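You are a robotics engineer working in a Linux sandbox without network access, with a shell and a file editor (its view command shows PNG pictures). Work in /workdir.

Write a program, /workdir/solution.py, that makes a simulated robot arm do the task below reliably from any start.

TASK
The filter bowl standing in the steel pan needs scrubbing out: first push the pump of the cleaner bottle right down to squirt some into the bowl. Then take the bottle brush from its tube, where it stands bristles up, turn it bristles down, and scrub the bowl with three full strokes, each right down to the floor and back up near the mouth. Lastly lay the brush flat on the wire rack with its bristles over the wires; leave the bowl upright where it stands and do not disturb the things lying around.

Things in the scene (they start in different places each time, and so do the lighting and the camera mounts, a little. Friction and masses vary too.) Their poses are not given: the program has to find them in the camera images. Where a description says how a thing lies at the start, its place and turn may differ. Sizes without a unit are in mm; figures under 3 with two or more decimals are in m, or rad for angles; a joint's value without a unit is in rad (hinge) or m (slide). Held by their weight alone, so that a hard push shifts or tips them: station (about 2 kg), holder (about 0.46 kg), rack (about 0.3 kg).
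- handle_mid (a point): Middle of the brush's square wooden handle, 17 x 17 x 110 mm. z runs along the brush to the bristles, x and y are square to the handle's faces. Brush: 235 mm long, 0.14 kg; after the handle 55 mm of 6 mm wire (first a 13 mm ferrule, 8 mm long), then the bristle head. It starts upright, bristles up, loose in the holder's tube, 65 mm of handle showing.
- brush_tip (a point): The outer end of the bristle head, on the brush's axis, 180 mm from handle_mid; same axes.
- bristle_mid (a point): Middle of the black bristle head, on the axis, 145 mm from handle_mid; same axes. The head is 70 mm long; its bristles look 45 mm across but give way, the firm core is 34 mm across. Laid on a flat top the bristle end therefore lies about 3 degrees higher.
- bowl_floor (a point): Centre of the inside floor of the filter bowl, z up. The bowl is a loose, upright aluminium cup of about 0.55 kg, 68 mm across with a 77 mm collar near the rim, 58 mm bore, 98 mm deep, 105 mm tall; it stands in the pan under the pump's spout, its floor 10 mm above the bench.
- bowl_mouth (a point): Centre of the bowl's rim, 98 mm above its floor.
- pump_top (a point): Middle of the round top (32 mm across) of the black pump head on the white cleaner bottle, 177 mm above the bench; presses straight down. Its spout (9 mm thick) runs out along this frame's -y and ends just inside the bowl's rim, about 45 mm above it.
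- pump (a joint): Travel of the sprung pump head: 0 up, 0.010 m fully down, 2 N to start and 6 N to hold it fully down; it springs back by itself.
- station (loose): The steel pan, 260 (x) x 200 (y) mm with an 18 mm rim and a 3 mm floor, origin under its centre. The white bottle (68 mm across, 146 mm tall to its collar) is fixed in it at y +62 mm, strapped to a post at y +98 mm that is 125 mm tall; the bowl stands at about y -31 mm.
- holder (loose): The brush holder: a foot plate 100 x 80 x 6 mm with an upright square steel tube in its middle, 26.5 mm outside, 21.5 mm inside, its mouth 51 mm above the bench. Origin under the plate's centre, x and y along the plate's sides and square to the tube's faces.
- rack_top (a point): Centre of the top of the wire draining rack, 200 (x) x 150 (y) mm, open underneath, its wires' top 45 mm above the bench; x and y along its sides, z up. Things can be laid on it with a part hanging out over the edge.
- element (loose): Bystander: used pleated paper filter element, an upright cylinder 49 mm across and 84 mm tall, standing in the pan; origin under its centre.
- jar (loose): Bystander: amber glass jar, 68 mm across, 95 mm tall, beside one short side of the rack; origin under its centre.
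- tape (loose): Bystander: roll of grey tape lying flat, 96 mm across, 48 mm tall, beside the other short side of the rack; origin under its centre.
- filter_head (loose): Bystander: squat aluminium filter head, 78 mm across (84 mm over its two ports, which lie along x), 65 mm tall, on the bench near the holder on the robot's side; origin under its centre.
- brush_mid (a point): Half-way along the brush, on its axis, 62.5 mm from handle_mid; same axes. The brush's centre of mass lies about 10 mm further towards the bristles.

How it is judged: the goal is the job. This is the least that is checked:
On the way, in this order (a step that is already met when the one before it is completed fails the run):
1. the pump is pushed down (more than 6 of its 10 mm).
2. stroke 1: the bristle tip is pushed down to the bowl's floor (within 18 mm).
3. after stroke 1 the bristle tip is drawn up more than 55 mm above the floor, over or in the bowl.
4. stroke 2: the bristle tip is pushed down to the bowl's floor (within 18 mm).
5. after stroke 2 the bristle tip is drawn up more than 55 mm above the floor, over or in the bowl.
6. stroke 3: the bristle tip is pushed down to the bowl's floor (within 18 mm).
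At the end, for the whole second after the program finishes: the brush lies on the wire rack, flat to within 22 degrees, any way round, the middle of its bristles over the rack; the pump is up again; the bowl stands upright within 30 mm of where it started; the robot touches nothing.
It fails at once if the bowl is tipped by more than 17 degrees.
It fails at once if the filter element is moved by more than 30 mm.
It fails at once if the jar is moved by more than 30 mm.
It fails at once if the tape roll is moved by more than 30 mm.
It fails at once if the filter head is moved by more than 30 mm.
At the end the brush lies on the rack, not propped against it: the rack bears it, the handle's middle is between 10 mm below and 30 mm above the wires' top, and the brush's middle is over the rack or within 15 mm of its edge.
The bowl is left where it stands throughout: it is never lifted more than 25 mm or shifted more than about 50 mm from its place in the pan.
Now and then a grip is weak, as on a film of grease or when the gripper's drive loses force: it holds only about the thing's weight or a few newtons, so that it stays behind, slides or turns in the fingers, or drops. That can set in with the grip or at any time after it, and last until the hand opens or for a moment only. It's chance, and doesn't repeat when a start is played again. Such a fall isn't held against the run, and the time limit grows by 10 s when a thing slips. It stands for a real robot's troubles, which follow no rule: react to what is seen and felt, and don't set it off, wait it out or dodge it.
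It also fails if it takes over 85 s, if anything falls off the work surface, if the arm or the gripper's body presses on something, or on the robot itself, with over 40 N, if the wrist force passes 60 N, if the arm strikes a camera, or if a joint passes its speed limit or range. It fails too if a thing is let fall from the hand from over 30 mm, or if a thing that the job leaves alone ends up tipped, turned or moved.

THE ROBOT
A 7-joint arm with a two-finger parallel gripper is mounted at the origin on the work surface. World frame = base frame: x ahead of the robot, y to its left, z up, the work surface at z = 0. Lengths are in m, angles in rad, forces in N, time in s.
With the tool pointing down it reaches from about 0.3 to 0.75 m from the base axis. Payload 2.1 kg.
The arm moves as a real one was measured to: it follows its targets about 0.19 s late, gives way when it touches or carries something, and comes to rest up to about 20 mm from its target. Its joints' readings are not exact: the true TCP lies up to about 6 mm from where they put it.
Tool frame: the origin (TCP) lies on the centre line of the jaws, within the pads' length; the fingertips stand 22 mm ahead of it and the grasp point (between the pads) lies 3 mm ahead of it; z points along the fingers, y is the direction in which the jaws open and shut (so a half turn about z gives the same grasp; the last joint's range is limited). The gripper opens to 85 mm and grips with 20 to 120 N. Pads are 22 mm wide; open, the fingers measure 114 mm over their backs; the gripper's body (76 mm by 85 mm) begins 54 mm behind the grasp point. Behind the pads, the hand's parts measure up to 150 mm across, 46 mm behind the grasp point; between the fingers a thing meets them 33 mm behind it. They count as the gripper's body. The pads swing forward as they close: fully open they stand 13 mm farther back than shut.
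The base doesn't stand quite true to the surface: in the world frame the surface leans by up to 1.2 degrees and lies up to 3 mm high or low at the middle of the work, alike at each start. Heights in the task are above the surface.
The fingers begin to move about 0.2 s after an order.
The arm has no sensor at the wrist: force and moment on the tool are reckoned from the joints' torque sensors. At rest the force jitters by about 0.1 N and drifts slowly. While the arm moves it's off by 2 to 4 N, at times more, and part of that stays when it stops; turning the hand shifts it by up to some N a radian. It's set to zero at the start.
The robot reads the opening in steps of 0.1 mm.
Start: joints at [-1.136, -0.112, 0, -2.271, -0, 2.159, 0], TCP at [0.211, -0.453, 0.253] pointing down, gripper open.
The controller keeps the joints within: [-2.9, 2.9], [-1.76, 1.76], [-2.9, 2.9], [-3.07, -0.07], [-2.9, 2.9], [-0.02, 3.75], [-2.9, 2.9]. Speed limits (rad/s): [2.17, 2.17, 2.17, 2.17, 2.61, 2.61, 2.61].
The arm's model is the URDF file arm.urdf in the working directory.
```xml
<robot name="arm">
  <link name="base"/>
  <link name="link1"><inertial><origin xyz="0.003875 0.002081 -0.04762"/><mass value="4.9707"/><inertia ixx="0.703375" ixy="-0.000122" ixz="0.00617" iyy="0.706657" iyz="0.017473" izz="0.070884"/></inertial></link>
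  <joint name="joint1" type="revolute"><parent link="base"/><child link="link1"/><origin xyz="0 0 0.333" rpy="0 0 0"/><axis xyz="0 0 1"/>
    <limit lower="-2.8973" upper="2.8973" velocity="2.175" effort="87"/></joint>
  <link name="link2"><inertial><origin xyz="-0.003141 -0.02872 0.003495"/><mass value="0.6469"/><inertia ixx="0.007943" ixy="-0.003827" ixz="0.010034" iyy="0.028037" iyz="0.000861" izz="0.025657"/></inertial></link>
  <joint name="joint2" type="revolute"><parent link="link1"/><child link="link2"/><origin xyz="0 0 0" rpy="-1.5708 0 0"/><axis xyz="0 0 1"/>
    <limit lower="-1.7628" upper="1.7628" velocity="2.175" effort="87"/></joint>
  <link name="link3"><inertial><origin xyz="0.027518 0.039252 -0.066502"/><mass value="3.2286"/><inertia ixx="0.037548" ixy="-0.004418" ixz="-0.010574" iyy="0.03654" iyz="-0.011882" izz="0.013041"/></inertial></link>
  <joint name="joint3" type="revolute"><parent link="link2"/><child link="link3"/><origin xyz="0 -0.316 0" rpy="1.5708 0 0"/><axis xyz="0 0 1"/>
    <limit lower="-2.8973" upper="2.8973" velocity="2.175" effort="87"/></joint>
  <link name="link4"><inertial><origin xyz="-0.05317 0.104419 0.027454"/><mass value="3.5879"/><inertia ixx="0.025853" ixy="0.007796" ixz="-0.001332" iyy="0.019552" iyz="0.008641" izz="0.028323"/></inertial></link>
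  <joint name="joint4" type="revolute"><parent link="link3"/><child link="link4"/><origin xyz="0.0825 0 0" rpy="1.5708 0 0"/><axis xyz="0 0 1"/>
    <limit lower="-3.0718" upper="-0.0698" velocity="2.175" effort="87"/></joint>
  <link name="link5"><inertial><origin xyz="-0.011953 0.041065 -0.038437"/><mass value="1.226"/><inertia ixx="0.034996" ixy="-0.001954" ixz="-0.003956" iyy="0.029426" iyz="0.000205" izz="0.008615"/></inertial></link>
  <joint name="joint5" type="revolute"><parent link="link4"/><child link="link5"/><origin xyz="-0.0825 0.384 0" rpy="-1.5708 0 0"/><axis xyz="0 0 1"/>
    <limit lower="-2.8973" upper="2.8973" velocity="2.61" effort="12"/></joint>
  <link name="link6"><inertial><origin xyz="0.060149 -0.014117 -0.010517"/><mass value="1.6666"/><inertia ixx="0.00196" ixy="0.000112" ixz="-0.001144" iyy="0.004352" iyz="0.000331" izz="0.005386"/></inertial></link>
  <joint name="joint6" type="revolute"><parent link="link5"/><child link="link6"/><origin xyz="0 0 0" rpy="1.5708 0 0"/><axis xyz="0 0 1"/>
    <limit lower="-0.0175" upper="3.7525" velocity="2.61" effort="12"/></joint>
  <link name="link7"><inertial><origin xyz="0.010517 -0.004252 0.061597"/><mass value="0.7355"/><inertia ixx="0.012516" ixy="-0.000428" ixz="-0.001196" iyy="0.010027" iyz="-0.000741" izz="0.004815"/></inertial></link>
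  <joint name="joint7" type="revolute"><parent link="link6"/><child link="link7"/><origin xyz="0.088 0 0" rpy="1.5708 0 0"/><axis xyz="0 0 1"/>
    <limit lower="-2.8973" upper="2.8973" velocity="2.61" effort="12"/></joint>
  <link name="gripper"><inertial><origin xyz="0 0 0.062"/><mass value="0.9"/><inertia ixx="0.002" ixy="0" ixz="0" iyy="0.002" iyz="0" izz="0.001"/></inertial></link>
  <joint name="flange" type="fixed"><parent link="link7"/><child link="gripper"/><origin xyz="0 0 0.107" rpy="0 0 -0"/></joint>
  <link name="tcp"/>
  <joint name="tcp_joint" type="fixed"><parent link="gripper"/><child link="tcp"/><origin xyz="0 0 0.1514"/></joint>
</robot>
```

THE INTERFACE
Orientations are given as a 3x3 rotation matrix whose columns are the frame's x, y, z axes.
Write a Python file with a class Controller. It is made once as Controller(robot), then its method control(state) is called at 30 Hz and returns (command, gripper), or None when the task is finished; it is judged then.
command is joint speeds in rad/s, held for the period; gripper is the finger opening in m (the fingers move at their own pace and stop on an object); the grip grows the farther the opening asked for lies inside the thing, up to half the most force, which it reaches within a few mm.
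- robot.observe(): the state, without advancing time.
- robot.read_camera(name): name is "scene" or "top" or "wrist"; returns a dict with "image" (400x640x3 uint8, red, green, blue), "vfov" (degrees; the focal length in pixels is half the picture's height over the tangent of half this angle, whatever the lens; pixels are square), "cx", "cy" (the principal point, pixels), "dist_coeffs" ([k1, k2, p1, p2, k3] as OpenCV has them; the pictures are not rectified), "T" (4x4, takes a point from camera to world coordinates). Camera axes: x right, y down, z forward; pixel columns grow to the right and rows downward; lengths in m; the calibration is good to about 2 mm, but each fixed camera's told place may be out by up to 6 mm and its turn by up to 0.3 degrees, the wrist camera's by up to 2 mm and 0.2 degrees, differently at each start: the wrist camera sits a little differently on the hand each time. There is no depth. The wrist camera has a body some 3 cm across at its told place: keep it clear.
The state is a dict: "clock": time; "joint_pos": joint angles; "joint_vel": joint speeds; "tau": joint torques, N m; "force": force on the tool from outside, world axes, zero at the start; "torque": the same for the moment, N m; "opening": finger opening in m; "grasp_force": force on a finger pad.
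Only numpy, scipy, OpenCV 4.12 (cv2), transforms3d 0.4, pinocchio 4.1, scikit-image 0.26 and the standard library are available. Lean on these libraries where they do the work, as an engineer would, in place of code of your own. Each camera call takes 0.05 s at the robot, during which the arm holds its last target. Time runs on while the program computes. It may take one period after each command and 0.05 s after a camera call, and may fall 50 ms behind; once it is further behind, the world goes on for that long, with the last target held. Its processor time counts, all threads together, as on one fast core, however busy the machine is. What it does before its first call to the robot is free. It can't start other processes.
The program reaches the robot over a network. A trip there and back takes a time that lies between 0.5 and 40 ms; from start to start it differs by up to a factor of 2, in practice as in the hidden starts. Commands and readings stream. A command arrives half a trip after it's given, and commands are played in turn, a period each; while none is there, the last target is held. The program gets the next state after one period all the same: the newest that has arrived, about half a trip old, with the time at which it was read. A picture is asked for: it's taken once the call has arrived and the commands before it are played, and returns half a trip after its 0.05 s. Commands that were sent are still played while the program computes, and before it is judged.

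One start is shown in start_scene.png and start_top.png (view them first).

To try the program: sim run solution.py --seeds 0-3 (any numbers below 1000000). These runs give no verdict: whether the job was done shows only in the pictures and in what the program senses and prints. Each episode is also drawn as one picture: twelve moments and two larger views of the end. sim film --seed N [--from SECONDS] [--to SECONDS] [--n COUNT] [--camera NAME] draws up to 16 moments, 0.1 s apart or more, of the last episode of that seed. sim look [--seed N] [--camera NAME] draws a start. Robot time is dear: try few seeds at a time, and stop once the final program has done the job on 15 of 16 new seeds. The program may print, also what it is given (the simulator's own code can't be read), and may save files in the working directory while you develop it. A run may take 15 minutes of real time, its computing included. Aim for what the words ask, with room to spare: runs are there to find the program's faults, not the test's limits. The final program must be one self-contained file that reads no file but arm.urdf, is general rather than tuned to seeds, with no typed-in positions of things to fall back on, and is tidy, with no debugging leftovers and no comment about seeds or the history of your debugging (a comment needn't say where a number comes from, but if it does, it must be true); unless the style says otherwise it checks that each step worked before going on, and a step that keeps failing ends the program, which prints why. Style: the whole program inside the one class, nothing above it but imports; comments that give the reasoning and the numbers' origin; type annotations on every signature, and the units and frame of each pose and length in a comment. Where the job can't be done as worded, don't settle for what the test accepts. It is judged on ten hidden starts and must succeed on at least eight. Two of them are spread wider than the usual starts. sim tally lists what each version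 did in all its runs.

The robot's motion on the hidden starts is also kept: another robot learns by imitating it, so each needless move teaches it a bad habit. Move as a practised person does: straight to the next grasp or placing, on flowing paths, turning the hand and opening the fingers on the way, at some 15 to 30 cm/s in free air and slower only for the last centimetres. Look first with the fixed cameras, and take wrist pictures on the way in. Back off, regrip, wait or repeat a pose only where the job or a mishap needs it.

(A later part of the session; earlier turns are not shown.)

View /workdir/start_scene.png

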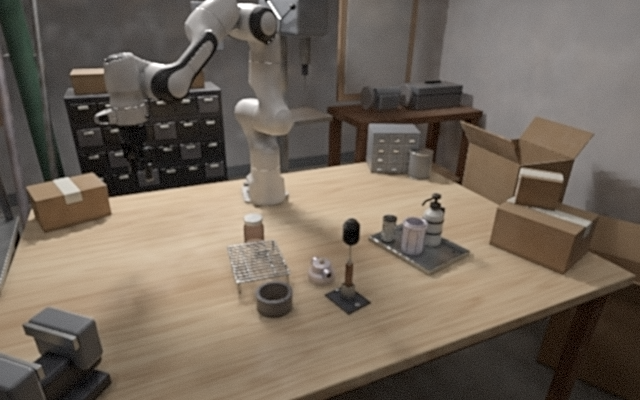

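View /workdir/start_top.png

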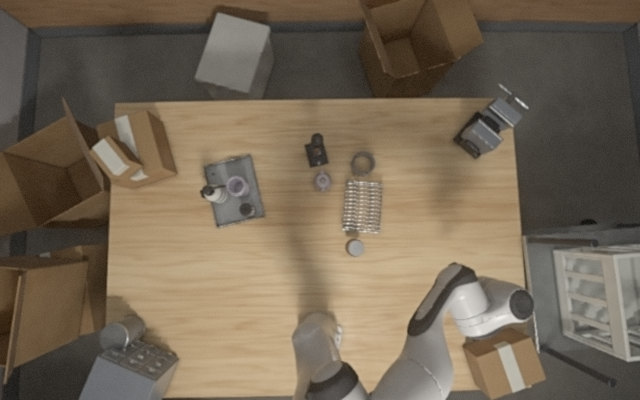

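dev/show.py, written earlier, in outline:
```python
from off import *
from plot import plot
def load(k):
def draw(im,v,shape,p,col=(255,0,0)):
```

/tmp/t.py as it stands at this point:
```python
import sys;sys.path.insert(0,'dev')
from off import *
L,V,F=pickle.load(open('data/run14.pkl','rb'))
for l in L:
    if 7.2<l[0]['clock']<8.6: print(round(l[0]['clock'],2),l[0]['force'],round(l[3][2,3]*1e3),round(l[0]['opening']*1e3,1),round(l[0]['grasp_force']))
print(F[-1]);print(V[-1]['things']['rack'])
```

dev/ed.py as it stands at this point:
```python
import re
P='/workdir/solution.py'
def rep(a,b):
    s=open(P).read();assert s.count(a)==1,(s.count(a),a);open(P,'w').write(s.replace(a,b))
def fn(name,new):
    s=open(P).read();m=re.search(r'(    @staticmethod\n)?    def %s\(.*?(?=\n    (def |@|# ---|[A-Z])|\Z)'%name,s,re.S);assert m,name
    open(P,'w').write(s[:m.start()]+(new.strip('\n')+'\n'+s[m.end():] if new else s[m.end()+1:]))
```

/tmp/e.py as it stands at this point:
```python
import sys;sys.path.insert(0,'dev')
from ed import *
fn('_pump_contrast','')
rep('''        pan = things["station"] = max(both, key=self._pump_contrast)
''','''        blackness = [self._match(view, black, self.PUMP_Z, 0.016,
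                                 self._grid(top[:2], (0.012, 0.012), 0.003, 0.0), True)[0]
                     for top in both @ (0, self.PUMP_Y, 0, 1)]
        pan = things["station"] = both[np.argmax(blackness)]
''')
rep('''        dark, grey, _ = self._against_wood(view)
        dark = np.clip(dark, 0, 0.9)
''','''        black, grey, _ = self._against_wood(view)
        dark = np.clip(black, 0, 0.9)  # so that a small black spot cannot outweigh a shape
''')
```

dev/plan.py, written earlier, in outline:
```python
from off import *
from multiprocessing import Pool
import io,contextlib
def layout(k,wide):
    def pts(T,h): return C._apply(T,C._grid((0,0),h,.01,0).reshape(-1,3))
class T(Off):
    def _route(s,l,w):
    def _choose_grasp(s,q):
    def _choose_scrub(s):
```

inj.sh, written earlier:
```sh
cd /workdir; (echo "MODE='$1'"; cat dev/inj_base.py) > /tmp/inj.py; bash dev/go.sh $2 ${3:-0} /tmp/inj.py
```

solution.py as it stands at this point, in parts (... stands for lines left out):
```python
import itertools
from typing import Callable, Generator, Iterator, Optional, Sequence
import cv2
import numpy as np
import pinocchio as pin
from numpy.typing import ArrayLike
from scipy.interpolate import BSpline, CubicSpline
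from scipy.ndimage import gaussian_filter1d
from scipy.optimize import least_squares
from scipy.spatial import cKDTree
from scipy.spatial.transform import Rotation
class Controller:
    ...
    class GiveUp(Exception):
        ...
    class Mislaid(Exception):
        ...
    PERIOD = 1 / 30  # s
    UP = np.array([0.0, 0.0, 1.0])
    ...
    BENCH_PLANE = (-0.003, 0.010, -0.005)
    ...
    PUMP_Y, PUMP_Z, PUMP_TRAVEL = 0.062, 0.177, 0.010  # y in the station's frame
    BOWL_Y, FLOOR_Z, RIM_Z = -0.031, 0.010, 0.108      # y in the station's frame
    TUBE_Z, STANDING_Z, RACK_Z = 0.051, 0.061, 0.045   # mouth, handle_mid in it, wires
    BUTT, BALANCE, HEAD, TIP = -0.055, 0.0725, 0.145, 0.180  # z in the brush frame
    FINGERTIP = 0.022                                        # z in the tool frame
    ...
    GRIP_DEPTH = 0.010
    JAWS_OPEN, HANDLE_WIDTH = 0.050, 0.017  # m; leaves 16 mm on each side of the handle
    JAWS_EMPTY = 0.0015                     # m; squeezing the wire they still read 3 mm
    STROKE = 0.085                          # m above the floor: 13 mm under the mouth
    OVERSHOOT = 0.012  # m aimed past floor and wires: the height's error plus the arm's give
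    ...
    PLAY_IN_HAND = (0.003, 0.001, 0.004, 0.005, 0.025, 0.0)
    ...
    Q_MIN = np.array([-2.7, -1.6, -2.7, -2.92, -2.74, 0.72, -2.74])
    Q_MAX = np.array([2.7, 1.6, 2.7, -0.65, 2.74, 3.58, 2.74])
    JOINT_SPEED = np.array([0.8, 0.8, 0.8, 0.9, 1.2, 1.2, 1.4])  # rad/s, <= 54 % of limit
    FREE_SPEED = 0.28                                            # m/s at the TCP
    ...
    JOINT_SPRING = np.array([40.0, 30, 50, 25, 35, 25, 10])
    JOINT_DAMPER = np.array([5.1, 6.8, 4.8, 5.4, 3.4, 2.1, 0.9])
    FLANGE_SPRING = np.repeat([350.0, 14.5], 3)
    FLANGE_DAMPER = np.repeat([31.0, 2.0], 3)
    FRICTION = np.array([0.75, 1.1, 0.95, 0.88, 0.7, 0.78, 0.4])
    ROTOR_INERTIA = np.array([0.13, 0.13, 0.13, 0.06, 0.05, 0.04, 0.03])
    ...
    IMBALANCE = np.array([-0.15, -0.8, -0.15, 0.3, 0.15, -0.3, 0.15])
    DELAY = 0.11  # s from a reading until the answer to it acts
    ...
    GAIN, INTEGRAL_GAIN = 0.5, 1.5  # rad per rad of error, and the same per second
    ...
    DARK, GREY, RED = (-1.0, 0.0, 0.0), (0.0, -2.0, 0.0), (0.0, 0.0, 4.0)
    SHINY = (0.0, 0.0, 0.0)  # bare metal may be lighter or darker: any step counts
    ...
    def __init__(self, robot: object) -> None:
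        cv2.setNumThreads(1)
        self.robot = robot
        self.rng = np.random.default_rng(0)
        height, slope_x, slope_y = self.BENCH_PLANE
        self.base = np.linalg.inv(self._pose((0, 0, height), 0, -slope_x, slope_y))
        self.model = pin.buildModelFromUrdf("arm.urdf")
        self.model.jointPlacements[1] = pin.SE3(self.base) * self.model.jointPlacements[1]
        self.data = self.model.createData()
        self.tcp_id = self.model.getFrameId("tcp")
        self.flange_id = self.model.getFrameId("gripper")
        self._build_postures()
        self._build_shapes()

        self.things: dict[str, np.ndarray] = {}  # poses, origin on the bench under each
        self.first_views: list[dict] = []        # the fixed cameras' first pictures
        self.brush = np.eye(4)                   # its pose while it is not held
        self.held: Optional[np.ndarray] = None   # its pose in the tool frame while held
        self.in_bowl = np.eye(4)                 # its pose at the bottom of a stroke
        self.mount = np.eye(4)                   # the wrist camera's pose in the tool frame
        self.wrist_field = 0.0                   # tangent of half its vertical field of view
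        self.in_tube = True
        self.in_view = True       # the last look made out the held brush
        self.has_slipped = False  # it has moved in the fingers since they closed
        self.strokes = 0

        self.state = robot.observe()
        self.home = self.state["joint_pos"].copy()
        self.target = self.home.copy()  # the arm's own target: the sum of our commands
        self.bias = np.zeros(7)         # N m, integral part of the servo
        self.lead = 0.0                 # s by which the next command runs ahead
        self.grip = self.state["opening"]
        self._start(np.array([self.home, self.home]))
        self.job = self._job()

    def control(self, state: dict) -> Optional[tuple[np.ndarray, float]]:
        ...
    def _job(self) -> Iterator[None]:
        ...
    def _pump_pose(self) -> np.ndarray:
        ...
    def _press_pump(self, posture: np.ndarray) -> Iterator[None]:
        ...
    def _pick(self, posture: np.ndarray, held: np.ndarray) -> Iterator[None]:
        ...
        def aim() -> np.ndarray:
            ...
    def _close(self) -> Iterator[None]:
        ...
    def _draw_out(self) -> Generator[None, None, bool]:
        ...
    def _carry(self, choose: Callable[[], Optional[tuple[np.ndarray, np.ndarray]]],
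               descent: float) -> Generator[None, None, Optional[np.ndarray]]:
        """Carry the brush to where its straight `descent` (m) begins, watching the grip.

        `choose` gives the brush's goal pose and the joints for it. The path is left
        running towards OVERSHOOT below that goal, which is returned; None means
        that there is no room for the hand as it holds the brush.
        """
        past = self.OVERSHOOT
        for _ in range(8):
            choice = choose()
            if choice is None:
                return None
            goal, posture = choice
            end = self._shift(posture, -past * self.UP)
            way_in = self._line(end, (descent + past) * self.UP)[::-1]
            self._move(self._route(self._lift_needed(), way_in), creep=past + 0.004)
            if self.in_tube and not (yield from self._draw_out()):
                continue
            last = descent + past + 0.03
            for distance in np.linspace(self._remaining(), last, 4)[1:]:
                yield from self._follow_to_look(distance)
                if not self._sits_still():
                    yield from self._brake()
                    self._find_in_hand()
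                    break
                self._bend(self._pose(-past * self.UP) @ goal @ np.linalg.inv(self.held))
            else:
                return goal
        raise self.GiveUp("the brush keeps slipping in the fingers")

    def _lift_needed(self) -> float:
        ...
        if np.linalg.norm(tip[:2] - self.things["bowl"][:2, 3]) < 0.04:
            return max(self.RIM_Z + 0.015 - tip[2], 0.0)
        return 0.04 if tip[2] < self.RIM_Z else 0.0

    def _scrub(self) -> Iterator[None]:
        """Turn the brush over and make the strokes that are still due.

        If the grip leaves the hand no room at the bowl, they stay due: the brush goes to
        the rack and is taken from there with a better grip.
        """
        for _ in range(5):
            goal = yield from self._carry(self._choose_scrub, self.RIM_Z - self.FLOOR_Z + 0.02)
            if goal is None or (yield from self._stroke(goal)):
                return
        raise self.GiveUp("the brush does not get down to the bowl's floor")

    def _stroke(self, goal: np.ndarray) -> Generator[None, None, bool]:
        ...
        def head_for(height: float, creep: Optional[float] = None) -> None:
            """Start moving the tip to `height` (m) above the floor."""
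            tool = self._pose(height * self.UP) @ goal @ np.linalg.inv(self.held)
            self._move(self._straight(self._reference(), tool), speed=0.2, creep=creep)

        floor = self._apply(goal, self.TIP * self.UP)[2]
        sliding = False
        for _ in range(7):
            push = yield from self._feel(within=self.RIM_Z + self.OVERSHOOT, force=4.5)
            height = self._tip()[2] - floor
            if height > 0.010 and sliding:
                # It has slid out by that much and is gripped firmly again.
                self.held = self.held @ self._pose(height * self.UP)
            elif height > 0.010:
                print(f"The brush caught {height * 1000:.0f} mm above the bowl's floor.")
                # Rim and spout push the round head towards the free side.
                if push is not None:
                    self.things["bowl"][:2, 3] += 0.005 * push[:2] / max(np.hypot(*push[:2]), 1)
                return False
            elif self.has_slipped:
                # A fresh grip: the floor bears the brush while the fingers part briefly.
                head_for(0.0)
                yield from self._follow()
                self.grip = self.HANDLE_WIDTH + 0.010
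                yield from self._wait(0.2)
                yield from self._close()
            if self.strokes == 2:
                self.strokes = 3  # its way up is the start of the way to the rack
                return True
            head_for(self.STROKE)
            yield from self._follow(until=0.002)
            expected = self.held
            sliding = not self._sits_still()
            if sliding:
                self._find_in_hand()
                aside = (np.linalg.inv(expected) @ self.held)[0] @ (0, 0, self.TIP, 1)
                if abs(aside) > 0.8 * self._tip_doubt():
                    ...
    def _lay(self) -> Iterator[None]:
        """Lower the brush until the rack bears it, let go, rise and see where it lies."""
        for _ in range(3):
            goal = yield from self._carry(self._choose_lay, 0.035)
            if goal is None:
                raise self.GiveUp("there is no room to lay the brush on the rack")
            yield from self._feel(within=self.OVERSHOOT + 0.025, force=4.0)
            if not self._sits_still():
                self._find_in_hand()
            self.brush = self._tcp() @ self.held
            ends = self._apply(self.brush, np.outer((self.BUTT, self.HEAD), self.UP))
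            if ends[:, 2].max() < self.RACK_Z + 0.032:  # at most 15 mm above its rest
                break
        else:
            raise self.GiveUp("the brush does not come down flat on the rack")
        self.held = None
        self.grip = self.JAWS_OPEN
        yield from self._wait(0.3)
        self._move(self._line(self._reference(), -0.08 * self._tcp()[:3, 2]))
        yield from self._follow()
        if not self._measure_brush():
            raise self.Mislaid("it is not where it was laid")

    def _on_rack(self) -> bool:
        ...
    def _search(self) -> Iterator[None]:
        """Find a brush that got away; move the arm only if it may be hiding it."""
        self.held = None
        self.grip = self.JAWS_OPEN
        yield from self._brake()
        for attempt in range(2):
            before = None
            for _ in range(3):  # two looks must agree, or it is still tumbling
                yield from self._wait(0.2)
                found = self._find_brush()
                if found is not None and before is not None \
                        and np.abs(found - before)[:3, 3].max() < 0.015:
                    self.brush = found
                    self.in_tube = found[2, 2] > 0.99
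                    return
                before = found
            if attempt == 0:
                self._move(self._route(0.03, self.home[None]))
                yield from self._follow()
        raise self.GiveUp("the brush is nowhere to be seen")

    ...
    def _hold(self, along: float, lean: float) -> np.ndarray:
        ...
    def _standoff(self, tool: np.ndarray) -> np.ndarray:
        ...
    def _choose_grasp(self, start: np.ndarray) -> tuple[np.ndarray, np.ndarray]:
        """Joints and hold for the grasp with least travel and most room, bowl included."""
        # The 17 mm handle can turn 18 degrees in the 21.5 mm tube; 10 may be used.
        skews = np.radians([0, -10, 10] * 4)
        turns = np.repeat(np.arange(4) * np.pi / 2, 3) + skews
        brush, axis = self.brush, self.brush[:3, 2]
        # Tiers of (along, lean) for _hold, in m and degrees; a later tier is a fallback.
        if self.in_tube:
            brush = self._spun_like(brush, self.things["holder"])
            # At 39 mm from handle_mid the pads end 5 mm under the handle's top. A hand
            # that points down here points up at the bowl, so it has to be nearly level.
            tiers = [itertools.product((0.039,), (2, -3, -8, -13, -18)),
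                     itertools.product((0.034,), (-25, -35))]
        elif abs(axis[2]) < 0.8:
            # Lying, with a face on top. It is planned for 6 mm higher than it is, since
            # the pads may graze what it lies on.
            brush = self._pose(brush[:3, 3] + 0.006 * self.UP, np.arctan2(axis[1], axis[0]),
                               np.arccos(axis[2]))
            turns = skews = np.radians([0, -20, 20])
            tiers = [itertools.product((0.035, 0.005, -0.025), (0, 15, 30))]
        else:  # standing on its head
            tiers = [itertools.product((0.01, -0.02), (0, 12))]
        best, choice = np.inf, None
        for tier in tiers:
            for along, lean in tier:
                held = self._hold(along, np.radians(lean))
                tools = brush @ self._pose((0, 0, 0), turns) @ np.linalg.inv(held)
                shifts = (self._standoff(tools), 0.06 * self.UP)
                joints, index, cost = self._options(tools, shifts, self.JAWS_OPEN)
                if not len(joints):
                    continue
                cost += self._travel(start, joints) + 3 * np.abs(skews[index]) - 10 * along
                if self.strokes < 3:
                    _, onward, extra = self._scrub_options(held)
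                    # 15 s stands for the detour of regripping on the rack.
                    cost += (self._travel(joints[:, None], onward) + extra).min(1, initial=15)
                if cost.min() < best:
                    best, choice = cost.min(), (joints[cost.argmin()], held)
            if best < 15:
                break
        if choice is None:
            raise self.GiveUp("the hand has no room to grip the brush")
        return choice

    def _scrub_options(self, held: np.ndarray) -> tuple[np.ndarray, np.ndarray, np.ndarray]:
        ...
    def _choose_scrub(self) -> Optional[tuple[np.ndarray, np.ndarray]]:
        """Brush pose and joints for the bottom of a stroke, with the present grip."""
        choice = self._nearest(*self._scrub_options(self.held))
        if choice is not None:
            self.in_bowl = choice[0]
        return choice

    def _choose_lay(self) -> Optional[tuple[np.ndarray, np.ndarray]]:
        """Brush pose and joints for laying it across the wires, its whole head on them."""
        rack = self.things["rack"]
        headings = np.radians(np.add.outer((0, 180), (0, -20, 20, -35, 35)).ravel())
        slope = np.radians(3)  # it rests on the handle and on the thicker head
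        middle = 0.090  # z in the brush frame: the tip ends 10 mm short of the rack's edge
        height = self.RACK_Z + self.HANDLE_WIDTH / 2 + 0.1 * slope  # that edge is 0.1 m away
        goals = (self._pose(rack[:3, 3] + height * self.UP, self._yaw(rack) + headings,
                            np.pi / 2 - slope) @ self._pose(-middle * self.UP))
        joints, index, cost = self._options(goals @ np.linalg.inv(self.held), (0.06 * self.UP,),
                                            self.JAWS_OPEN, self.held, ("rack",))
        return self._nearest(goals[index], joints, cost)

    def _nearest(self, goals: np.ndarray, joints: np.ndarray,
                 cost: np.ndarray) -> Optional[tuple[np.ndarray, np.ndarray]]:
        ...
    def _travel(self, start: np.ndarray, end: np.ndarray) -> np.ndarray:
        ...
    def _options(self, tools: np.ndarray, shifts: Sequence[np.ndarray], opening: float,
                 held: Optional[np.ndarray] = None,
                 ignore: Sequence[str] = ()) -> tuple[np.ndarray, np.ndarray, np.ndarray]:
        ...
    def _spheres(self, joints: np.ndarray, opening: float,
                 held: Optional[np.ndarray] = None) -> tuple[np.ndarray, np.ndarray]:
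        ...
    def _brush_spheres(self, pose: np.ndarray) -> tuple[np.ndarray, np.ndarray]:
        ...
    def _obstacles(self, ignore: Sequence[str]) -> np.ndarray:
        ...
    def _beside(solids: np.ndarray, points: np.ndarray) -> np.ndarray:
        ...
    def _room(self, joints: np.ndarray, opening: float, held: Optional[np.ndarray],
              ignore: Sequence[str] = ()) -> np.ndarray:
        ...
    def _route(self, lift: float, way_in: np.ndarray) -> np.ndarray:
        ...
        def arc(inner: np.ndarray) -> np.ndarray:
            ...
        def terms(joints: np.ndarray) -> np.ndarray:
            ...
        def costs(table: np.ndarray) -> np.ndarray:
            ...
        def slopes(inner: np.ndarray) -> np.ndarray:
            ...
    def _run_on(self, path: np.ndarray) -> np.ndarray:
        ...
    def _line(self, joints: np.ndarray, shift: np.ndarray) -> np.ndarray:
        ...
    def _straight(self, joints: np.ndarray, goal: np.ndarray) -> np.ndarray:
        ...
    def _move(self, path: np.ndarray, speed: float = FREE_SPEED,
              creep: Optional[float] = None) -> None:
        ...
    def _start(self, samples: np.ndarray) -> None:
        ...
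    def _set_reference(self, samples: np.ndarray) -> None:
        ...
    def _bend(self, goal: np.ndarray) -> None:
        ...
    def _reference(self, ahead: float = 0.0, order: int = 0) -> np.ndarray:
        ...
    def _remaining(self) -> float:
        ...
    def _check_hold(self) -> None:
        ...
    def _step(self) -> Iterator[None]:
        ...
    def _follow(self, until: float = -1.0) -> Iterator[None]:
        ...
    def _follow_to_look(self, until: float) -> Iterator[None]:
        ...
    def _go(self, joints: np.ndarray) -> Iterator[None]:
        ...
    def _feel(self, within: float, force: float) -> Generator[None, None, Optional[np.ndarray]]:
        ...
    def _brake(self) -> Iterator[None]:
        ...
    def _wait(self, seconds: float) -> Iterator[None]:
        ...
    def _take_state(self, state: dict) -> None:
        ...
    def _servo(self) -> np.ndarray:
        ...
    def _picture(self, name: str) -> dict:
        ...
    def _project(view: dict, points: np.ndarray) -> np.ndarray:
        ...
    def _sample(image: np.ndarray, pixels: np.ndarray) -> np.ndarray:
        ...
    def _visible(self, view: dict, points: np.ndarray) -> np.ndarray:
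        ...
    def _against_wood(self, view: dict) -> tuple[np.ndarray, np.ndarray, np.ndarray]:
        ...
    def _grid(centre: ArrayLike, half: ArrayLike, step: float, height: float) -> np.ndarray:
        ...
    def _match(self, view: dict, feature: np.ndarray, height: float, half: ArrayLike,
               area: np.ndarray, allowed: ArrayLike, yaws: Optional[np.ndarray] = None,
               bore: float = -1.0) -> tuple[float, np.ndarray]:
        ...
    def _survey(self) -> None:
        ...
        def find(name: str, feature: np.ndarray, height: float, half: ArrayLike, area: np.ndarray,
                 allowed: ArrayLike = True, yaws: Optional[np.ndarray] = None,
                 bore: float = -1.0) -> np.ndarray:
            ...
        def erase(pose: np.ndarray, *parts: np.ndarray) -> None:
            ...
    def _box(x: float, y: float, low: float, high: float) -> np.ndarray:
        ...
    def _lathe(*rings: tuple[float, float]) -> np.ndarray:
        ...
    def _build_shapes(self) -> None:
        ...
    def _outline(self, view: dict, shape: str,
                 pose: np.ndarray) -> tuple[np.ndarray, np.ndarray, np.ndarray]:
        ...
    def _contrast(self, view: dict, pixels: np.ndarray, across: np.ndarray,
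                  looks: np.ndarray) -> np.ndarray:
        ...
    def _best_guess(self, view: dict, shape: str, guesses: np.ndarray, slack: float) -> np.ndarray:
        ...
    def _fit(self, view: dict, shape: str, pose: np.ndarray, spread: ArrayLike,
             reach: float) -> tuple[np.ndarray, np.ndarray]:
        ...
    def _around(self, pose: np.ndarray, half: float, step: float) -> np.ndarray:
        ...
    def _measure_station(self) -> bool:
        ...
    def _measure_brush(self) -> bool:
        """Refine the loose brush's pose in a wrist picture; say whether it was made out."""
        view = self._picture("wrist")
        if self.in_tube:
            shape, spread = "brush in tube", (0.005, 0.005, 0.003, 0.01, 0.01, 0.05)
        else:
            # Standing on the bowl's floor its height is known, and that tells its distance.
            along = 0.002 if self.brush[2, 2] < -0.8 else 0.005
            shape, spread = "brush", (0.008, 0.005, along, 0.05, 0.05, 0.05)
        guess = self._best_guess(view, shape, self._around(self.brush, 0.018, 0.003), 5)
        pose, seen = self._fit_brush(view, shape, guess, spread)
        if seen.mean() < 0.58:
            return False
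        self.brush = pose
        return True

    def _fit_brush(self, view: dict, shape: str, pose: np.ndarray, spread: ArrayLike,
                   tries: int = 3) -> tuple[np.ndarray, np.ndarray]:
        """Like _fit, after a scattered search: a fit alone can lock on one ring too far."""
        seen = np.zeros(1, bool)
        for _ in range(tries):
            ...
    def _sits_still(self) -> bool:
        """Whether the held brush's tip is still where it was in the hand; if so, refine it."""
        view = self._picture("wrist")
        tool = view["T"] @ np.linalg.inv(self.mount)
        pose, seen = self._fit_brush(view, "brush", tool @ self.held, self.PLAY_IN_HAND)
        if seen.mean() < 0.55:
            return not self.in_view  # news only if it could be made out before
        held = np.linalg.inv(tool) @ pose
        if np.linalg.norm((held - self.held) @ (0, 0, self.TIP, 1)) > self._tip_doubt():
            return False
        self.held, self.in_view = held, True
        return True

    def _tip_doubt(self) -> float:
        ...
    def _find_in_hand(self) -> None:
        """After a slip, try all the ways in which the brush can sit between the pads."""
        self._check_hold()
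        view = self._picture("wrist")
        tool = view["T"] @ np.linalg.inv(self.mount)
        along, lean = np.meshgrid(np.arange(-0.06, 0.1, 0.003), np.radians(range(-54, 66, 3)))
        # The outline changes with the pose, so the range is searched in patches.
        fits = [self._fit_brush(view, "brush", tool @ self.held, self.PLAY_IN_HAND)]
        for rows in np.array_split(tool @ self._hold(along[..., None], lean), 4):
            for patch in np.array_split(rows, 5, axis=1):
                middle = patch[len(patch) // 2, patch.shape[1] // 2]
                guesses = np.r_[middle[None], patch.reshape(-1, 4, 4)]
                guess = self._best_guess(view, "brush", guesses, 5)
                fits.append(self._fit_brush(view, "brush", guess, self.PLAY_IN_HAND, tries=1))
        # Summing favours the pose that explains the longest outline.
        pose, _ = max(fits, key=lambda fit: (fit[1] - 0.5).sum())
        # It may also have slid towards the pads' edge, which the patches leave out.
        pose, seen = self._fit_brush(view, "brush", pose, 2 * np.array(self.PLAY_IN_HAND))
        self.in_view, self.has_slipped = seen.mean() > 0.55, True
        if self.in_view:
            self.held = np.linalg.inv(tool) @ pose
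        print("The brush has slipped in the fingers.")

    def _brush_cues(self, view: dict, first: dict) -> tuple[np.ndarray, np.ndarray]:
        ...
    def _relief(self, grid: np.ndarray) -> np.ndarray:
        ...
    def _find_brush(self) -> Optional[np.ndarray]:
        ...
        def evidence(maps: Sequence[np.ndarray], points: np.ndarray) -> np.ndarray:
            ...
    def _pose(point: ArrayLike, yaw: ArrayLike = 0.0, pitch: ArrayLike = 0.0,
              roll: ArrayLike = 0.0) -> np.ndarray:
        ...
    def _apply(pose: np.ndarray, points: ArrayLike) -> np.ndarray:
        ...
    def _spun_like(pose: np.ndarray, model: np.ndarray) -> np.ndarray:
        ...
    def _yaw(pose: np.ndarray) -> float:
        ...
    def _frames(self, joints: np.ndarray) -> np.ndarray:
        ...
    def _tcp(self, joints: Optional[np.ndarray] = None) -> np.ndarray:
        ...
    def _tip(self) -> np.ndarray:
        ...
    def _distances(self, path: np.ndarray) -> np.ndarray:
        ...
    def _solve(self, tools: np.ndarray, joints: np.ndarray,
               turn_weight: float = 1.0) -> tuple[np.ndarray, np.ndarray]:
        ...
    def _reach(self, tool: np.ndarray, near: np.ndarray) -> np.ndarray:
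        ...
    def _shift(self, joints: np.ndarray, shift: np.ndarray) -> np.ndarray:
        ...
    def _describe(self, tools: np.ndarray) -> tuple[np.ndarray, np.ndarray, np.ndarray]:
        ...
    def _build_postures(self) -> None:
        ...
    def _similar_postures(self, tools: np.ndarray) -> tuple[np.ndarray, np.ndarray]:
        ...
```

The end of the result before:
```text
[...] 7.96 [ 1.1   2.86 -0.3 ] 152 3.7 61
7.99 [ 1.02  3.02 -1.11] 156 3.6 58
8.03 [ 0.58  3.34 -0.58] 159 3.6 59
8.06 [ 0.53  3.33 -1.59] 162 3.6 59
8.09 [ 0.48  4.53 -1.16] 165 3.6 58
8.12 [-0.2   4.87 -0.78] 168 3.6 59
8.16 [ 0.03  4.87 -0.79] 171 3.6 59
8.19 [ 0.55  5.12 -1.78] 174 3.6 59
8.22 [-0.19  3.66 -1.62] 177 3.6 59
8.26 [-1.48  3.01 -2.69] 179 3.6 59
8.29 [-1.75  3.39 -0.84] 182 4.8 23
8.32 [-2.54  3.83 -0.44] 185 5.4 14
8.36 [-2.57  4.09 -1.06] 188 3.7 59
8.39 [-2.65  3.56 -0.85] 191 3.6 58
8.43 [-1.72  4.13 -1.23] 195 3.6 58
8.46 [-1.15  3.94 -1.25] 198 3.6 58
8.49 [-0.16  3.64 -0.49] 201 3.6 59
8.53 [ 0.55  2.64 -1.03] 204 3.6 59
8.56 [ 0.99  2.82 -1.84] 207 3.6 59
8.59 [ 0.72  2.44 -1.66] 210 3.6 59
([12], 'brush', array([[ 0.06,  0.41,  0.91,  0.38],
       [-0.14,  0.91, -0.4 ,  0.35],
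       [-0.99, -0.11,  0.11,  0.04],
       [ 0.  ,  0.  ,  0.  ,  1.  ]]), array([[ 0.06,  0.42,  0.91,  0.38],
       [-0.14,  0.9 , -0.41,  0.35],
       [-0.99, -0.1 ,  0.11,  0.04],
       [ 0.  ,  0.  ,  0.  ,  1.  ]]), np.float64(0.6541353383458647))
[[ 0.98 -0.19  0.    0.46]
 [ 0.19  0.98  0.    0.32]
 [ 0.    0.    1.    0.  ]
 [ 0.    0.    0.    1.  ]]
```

```bash
cd /workdir && cat > /tmp/t.py <<'EOF'
import sys;sys.path.insert(0,'dev')
from show import *
I=[]
for s in (14,2,3,4,5,6,7,8,9,10,11,12,1):
    L,V,F=load(s);v=V[-1];fs=[f for f in F if f[0]==[v['k']]];f=max(fs,key=lambda f:f[4]);b=v['brush'];ap=lambda p:c._apply(p,[(0,0,0),(0,0,.145)])
    print(s,len(fs),round(f[4],2),'before',ap(b)[:,2]*1e3,'fit',ap(f[3])[:,2]*1e3,'shift',(ap(f[3])-ap(b))[:,:2].ravel()*1e3,'head on rack',ap(np.linalg.inv(v['things']['rack'])@f[3])[1,:2]*1e3)
    im=v['image'].copy();draw(im,v,'brush',f[3]);P=np.array([[1,1],[1,-1],[-1,-1],[-1,1],[1,1]])*(.1,.075);P=np.concatenate([np.linspace(a,b,9) for a,b in zip(P,P[1:])])
    cv2.polylines(im,[c._project(v,c._apply(v['things']['rack'],np.c_[P,np.full(len(P),.045)])).astype('i4')],True,(0,255,0));I.append(im)
tile(I[:9],3)
EOF
python /tmp/t.py
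```

View /workdir/pics/n.png

```text
14 3 0.67 before [57.24 65.7 ] fit [45.4  59.33] shift [ 0.6  -0.68  0.22 -0.48] head on rack [ 44.56 -32.17]
2 2 0.75 before [56.88 65.02] fit [49.18 58.47] shift [ 1.09 -1.77  1.8  -1.06] head on rack [-65.49  24.41]
3 1 0.75 before [57.8  67.71] fit [51.35 58.94] shift [-0.3  -1.    0.81 -0.25] head on rack [ 60.28 -41.5 ]
4 1 0.8 before [57.36 65.39] fit [50.79 58.83] shift [ 0.9   0.21  1.26 -0.81] head on rack [-57.32 -40.72]
5 1 0.83 before [51.96 59.49] fit [49.17 57.21] shift [ 0.87 -0.46  0.86 -0.28] head on rack [-59.52 -40.57]
6 1 0.79 before [57.1  64.15] fit [52.09 60.38] shift [ 0.49 -0.85  0.92 -0.48] head on rack [-57.76  41.9 ]
7 1 0.87 before [53.63 61.01] fit [52.26 57.9 ] shift [ 1.85 -0.9   1.2  -0.39] head on rack [-57.76 -41.62]
8 3 0.79 before [62.76 73.03] fit [61.08 61.49] shift [ 0.17 -0.1  -0.22 -0.14] head on rack [-58.49 -41.48]
9 1 0.76 before [55.41 63.72] fit [48.37 57.3 ] shift [1.19 0.01 1.23 0.03] head on rack [-66.15  24.83]
10 1 0.76 before [66.95 74.26] fit [58.88 60.07] shift [ 0.46  0.18  0.19 -0.94] head on rack [-66.6   23.01]
11 1 0.79 before [57.93 67.59] fit [48.51 57.9 ] shift [ 0.15 -1.11  0.92 -0.04] head on rack [-66.56  25.19]
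12 1 0.81 before [54.19 59.96] fit [48.36 57.09] shift [0.86 0.99 0.89 1.39] head on rack [-59.33 -40.13]
1 1 0.83 before [52.29 58.51] fit [49.85 56.68] shift [ 1.29 -0.75  2.18 -2.22] head on rack [-56.87 -43.2 ]
```

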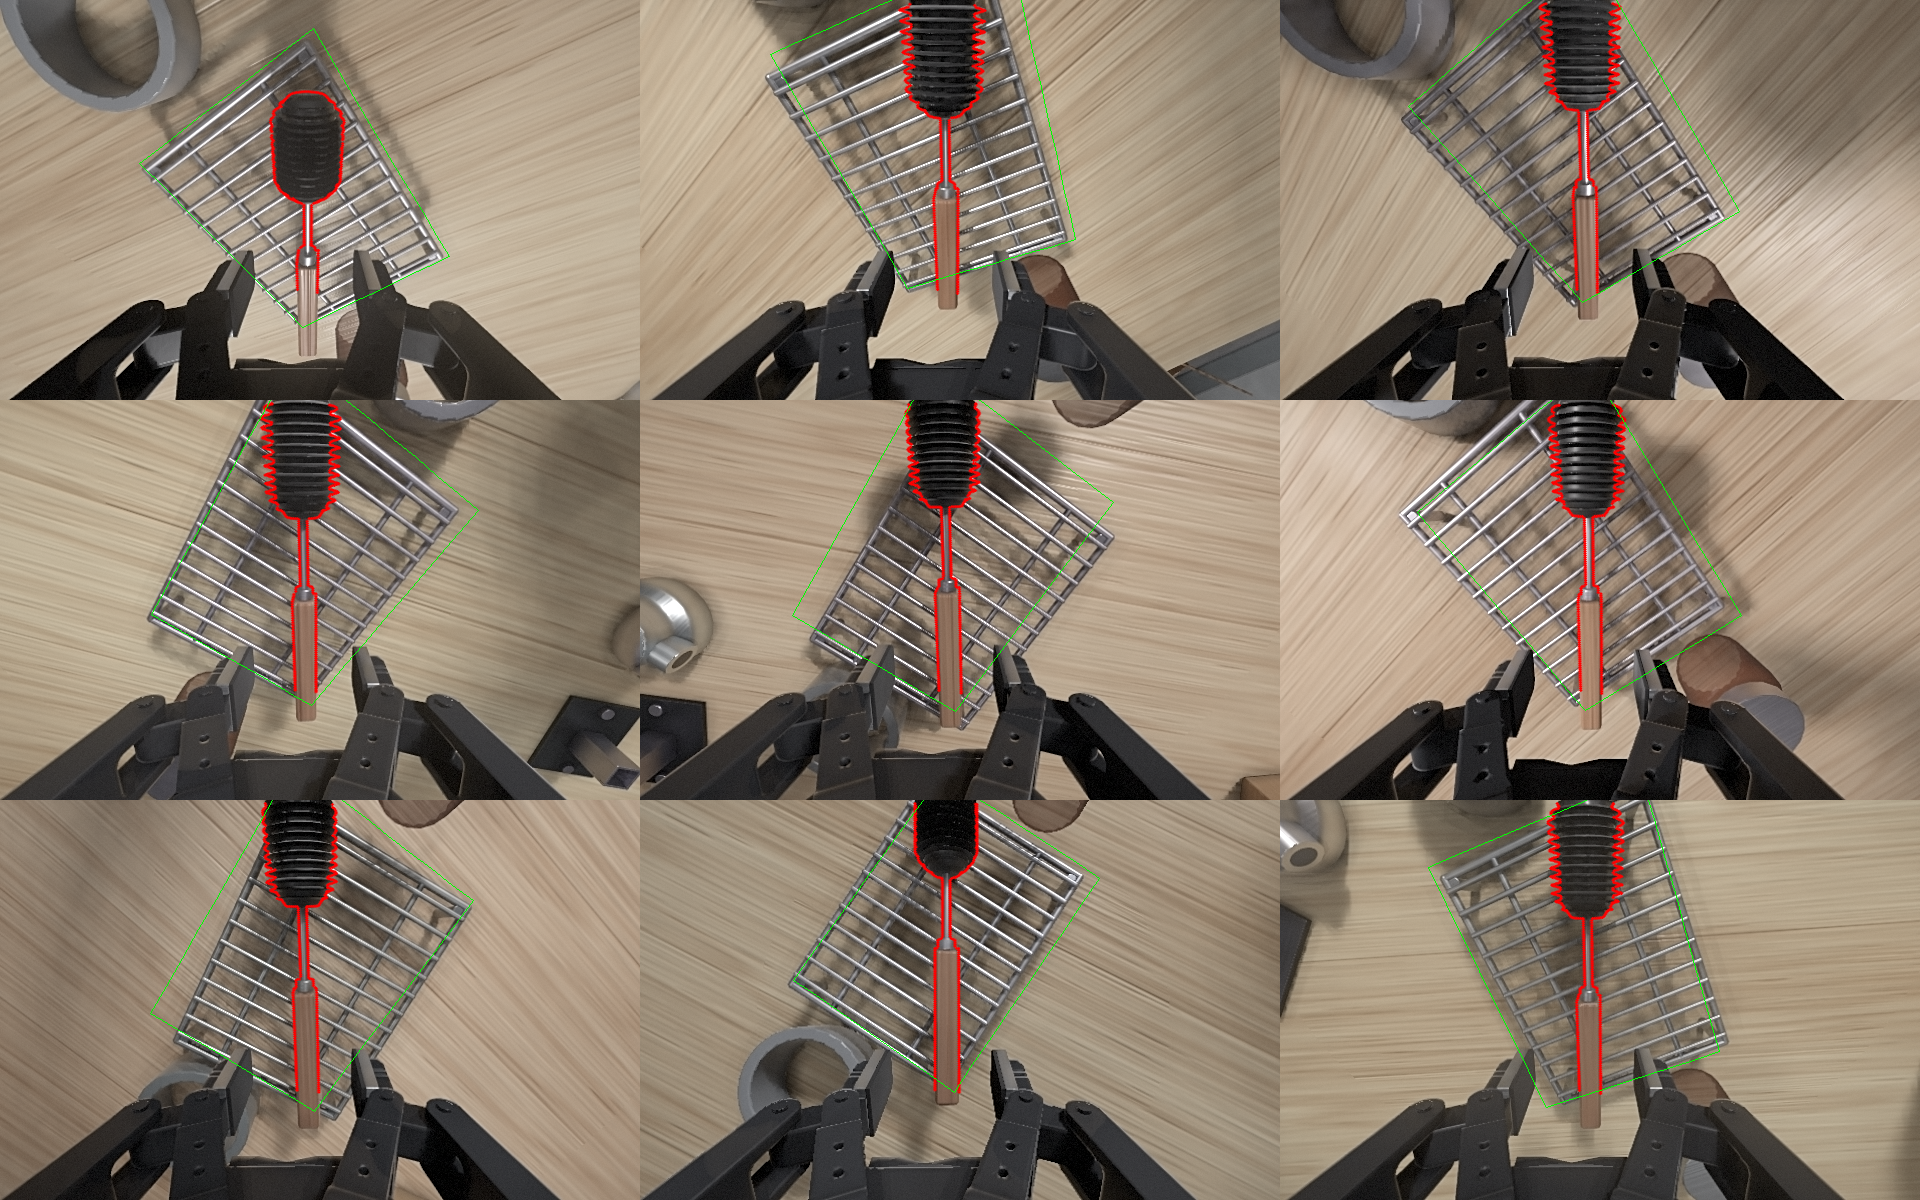

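```bash
cd /workdir && cat > /tmp/e.py <<'EOF'
import sys;sys.path.insert(0,'dev')
from ed import *
rep('''        if seen.mean() < 0.58:
            return False
        self.brush = pose
''','''        if seen.mean() < 0.58:
            return False
        if abs(pose[2, 2]) < 0.8:
            # Distance is a fit's weak point, but a lying handle cannot sink into its support.
            handle = self._apply(pose, [[0.03 * self.UP]])
            sunk = (self._relief(handle) + self.HANDLE_WIDTH / 2 - handle[..., 2]).item()
            if 0 < sunk < 0.02:  # any more, and it lies beside that thing
                pose = self._pose(sunk * self.UP) @ pose
        self.brush = pose
''')
fn('_tip_doubt','''
    def _head_shows(self) -> bool:
        """Whether the held brush's first bristles are within the wrist camera's field."""
        _, down, ahead, _ = np.linalg.inv(self.mount) @ self.held @ (0, 0, 0.12, 1)
        return abs(down) < self.wrist_field * ahead

    def _tip_doubt(self) -> float:
        """How far (m) two looks at the held brush may disagree on its tip without a slip."""
        return 0.010 if self._head_shows() else 0.022  # the thin handle alone tells less
''')
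rep('''        choice = self._nearest(*self._scrub_options(self.held))
''','''        # A head that lands on the rim can tip the bowl, so after a slip the brush goes in
        # only if the pads still lie flat on the handle and the head can be seen.
        square = abs(self.state["opening"] - self.HANDLE_WIDTH) < 0.003
        if self.has_slipped and not (square and self.in_view and self._head_shows()):
            return None
        choice = self._nearest(*self._scrub_options(self.held))
''')
rep('''        If the grip leaves the hand no room at the bowl, they stay due: the brush goes to
        the rack and is taken from there with a better grip.''','''        If the grip is unfit for the bowl, they stay due: the brush goes to the rack and
        is taken from there with a better grip.''')
rep('''None means
        that there is no room for the hand as it holds the brush.''','''None means
        that no goal suits the way the hand holds the brush.''')
rep('''            self._move(self._route(self._lift_needed(), way_in), creep=past + 0.004)
''','''            self._move(self._route(self._lift_needed(), way_in),
                       creep=past + (descent if self.wary else 0.004))
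''')
rep('''        self.strokes = 0

''','''        self.wary = False         # after a mishap, places are less sure: descend slowly
        self.strokes = 0

''')
rep('''        self.in_view, self.has_slipped = seen.mean() > 0.55, True
''','''        self.in_view = seen.mean() > 0.55
        self.has_slipped = self.wary = True
''')
rep('''        self.held = None
        self.grip = self.JAWS_OPEN
        yield from self._brake()
''','''        self.held, self.wary = None, True
        self.grip = self.JAWS_OPEN
        yield from self._brake()
''')
rep('''                # Rim and spout push''','''                self.wary = True
                # Rim and spout push''')
rep('''        return self._nearest(goals[index], joints, cost)
''','''        # Along the rack, the head keeps farthest from the long sides.
        return self._nearest(goals[index], joints, cost + 0.4 * np.abs(np.sin(headings[index])))
''')
EOF
python /tmp/e.py; sed -i "s/'lift':.24/'lift':.12/" dev/inj_base.py && bash dev/inj.sh slide 13; bash dev/inj.sh lift 14
```

```text
seed 13: ran (17.51 s, 1.6 s of it while the program computed)
  peaks : {'wrist_N': 15.63, 'joint_speed': 0.54}
    3.5 feel [-5.   0.9 15.1] z -12.3
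    10.0 INJECT slide
    Looking for the brush: it slid out of the fingers.
    11.3 FIND None
    11.8 FIND None
    12.2 FIND None
    15.5 FIND (array([ 455.2, -230.8,   19.5]), array([-1. , -9.9, -0.2]))
    15.9 FIND (array([ 455.2, -230.8,   19.5]), array([-1. , -9.9, -0.2]))
    Stopped: the hand has no room to grip the brush.
seed 13 drawn, picture: /workdir/pics/film_56_13.png
1 run
seed 14: ran (38.93 s, 1.87 s of it while the program computed)
  peaks : {'wrist_N': 14.96, 'joint_speed': 0.6}
    3.2 feel [-2.1  1.  12.9] z -13.2
    7.4 INJECT lift
    8.9 held tip [-139.6    0.    -9.6] lean -8.0 open 15.8 gf 48 tipz 319.1 cpu 0.075
    The brush has slipped in the fingers.
    9.5 WIDE True [-119.4   -0.7   -6.9] lean -6.6
    14.1 feel [-2.9 -2.5 12.8] z 64.7
    26.4 feel [ 0.9 -0.4  7.2] z 8.4
    28.6 feel [-1.7  1.1  6.3] z 8.0
    30.7 feel [ 0.8 -0.1  5.1] z 7.4
    36.2 feel [-1.3  1.1  4.9] z 61.5
    Done: pumped, scrubbed three strokes, brush on the rack.
seed 14 drawn, picture: /workdir/pics/film_57_14.png
1 run
```

View /workdir/pics/film_56_13.png

```bash
cd /workdir && cat > /tmp/t.py <<'EOF'
import sys;sys.path.insert(0,'dev')
from show import *
L,V,F=load(13);I=[]
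for v in V[-2:]:
    im=v['image'].copy();u=c._project(v,F[-1][3][:3,3]).astype(int);cr=lambda:cv2.resize(im[u[1]-60:u[1]+60,u[0]-80:u[0]+80],None,fx=4,fy=4,interpolation=cv2.INTER_CUBIC);I.append(cr());draw(im,v,'brush',F[-1][3]);I.append(cr())
tile(I,2)
print({k:p[:2,3]*1e3 for k,p in v['things'].items()})
EOF
python /tmp/t.py
```

View /workdir/pics/n.png

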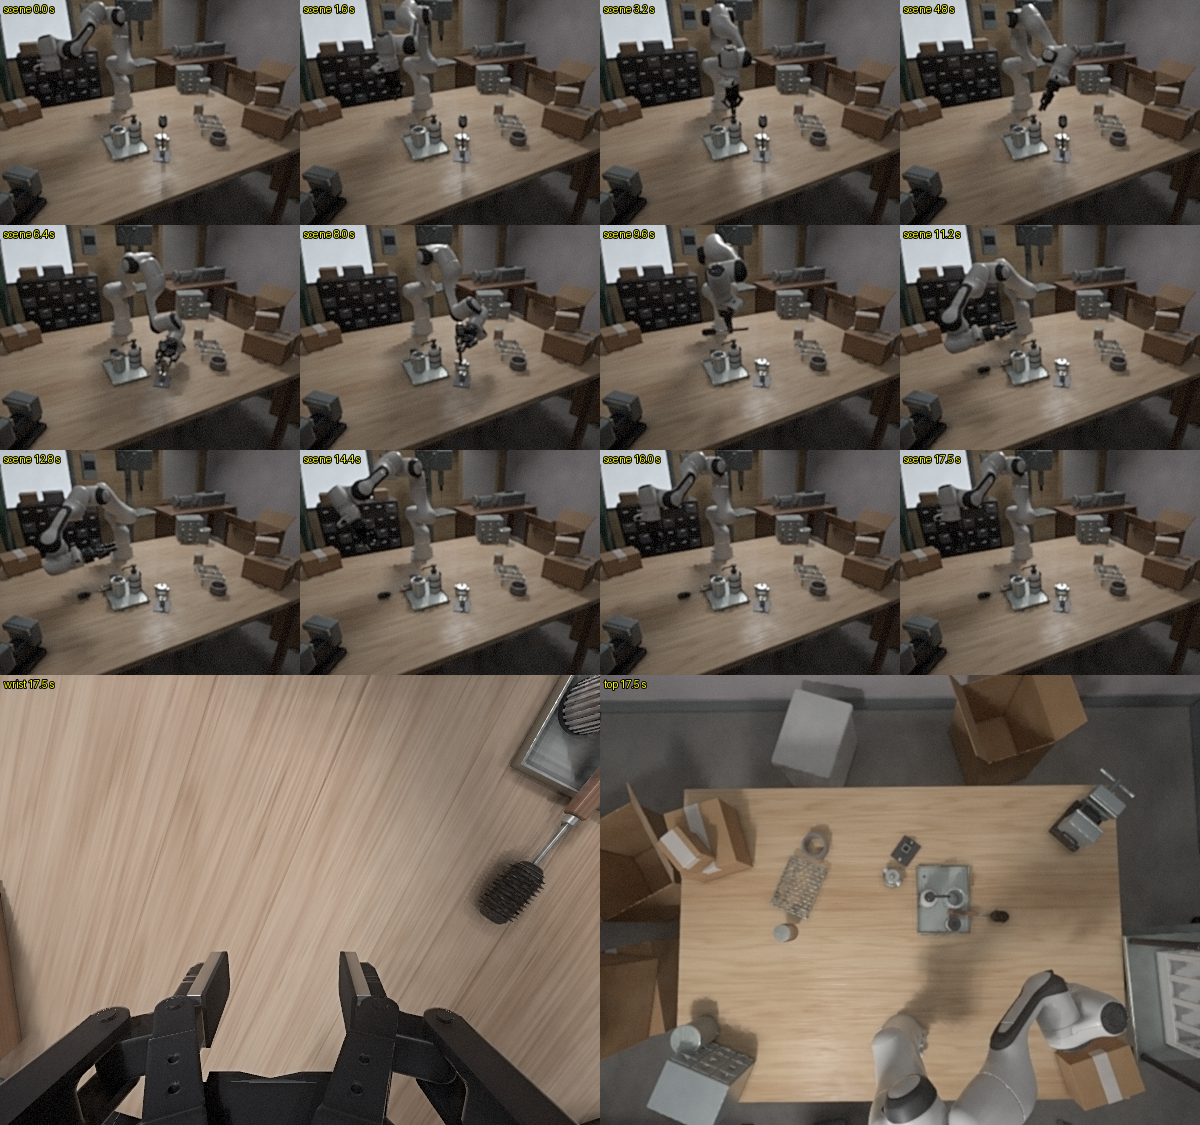

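```text
{'station': array([ 506.98, -166.99]), 'bowl': array([ 508.36, -195.04]), 'element': array([ 415.98, -194.99]), 'holder': array([697.97, -24.76]), 'filter_head': array([589.28,  25.02]), 'jar': array([386.67, 424.4 ]), 'tape': array([712.48, 318.51]), 'rack': array([554.57, 381.46])}
```

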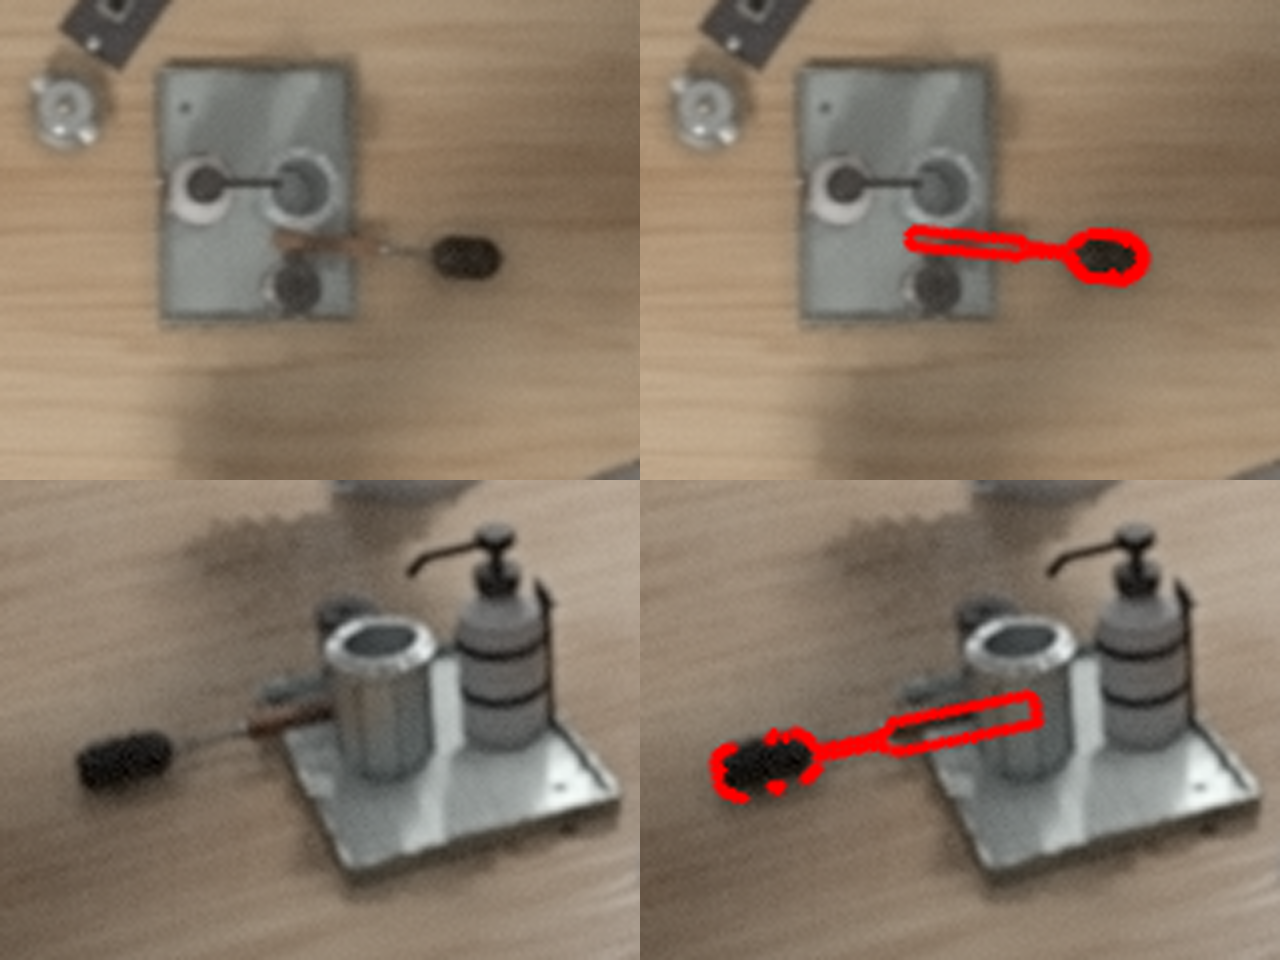

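```bash
cd /workdir && cat > dev/drop.py <<'EOF'
from plan import *
from collections import Counter
class D(Off):
    def _job(s):
        s._survey();g=np.random.default_rng(s.k);z=np.arange(-.055,.18,.004);rad=np.where(z<.055,.0085,np.where(z<.11,.003,.017))
        while 1:
            a=g.uniform();p=s.things['bowl'][:3,3]*a+(1-a)*s.things['holder' if g.uniform()<.6 else 'bowl'][:3,3]+np.r_[g.normal(0,.08,2),0];h=g.uniform(-np.pi,np.pi);d=np.array([np.cos(h),np.sin(h),0]);n=np.cross(d,s.UP)
            P=p+np.outer(z-.0725,d);R=s._relief(np.array([P,P+n*rad[:,None],P-n*rad[:,None]])).max(0)+rad
            if R.max()<.04: break
        sl=np.linspace(-.3,.3,61);H=(R-np.outer(sl,z-.0725)).max(1);i=H.argmin()
        s.brush=s._pose(p+H[i]*s.UP,h,np.pi/2-sl[i])@s._pose(-.0725*s.UP);s.in_tube=False;s.wary=True
        t=time.process_time();gr=s._choose_grasp(s.home);print('along %.0f'%(np.linalg.inv(gr[1])@(0,0,.01,1)*1e3)[2],end=' ')
        for _ in range(3):
            yield from s._pick(*gr);yield from s._scrub();yield from s._lay()
            if s.strokes==3: print('done',_,end='');return
            gr=s._choose_grasp(s._reference())
def one(k):
    f=io.StringIO()
    with contextlib.redirect_stdout(f):
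        r=Fake(0,ideal=True);c=D(r);c.k=k;c.layout=layout(k,1);run(c,r)
    return f.getvalue().replace('\n',' ')[:90]
if __name__=='__main__':
    with Pool(4) as p:
        for k,n in Counter(p.map(one,range(120))).most_common(): print(n,k)
EOF
python dev/drop.py; cat > /tmp/e.py <<'EOF'
import sys;sys.path.insert(0,'dev')
from ed import *
rep('''            tiers = [itertools.product((0.035, 0.005, -0.025), (0, 15, 30))]
''','''            # Where the handle is hemmed in, the wire (85 mm) will do as far as the rack.
            tiers = [itertools.product((0.035, 0.005, -0.025), (0, 15, 30)),
                     itertools.product((0.04, 0.085), (-25, -10, 10, 30))]
''')
EOF
python /tmp/e.py; echo; python dev/drop.py
```

```text
57 along 35 done 0
27 along -25 done 0
21 Stopped: the hand has no room to grip the brush. 
14 along 5 done 0
1 along 5 Stopped: a pose that the job needs is out of the arm's reach. 

57 along 35 done 0
27 along -25 done 0
14 along 5 done 0
10 along 85 done 1
6 along 40 done 0
3 Stopped: the hand has no room to grip the brush. 
2 along 40 done 1
1 along 5 Stopped: a pose that the job needs is out of the arm's reach.
```

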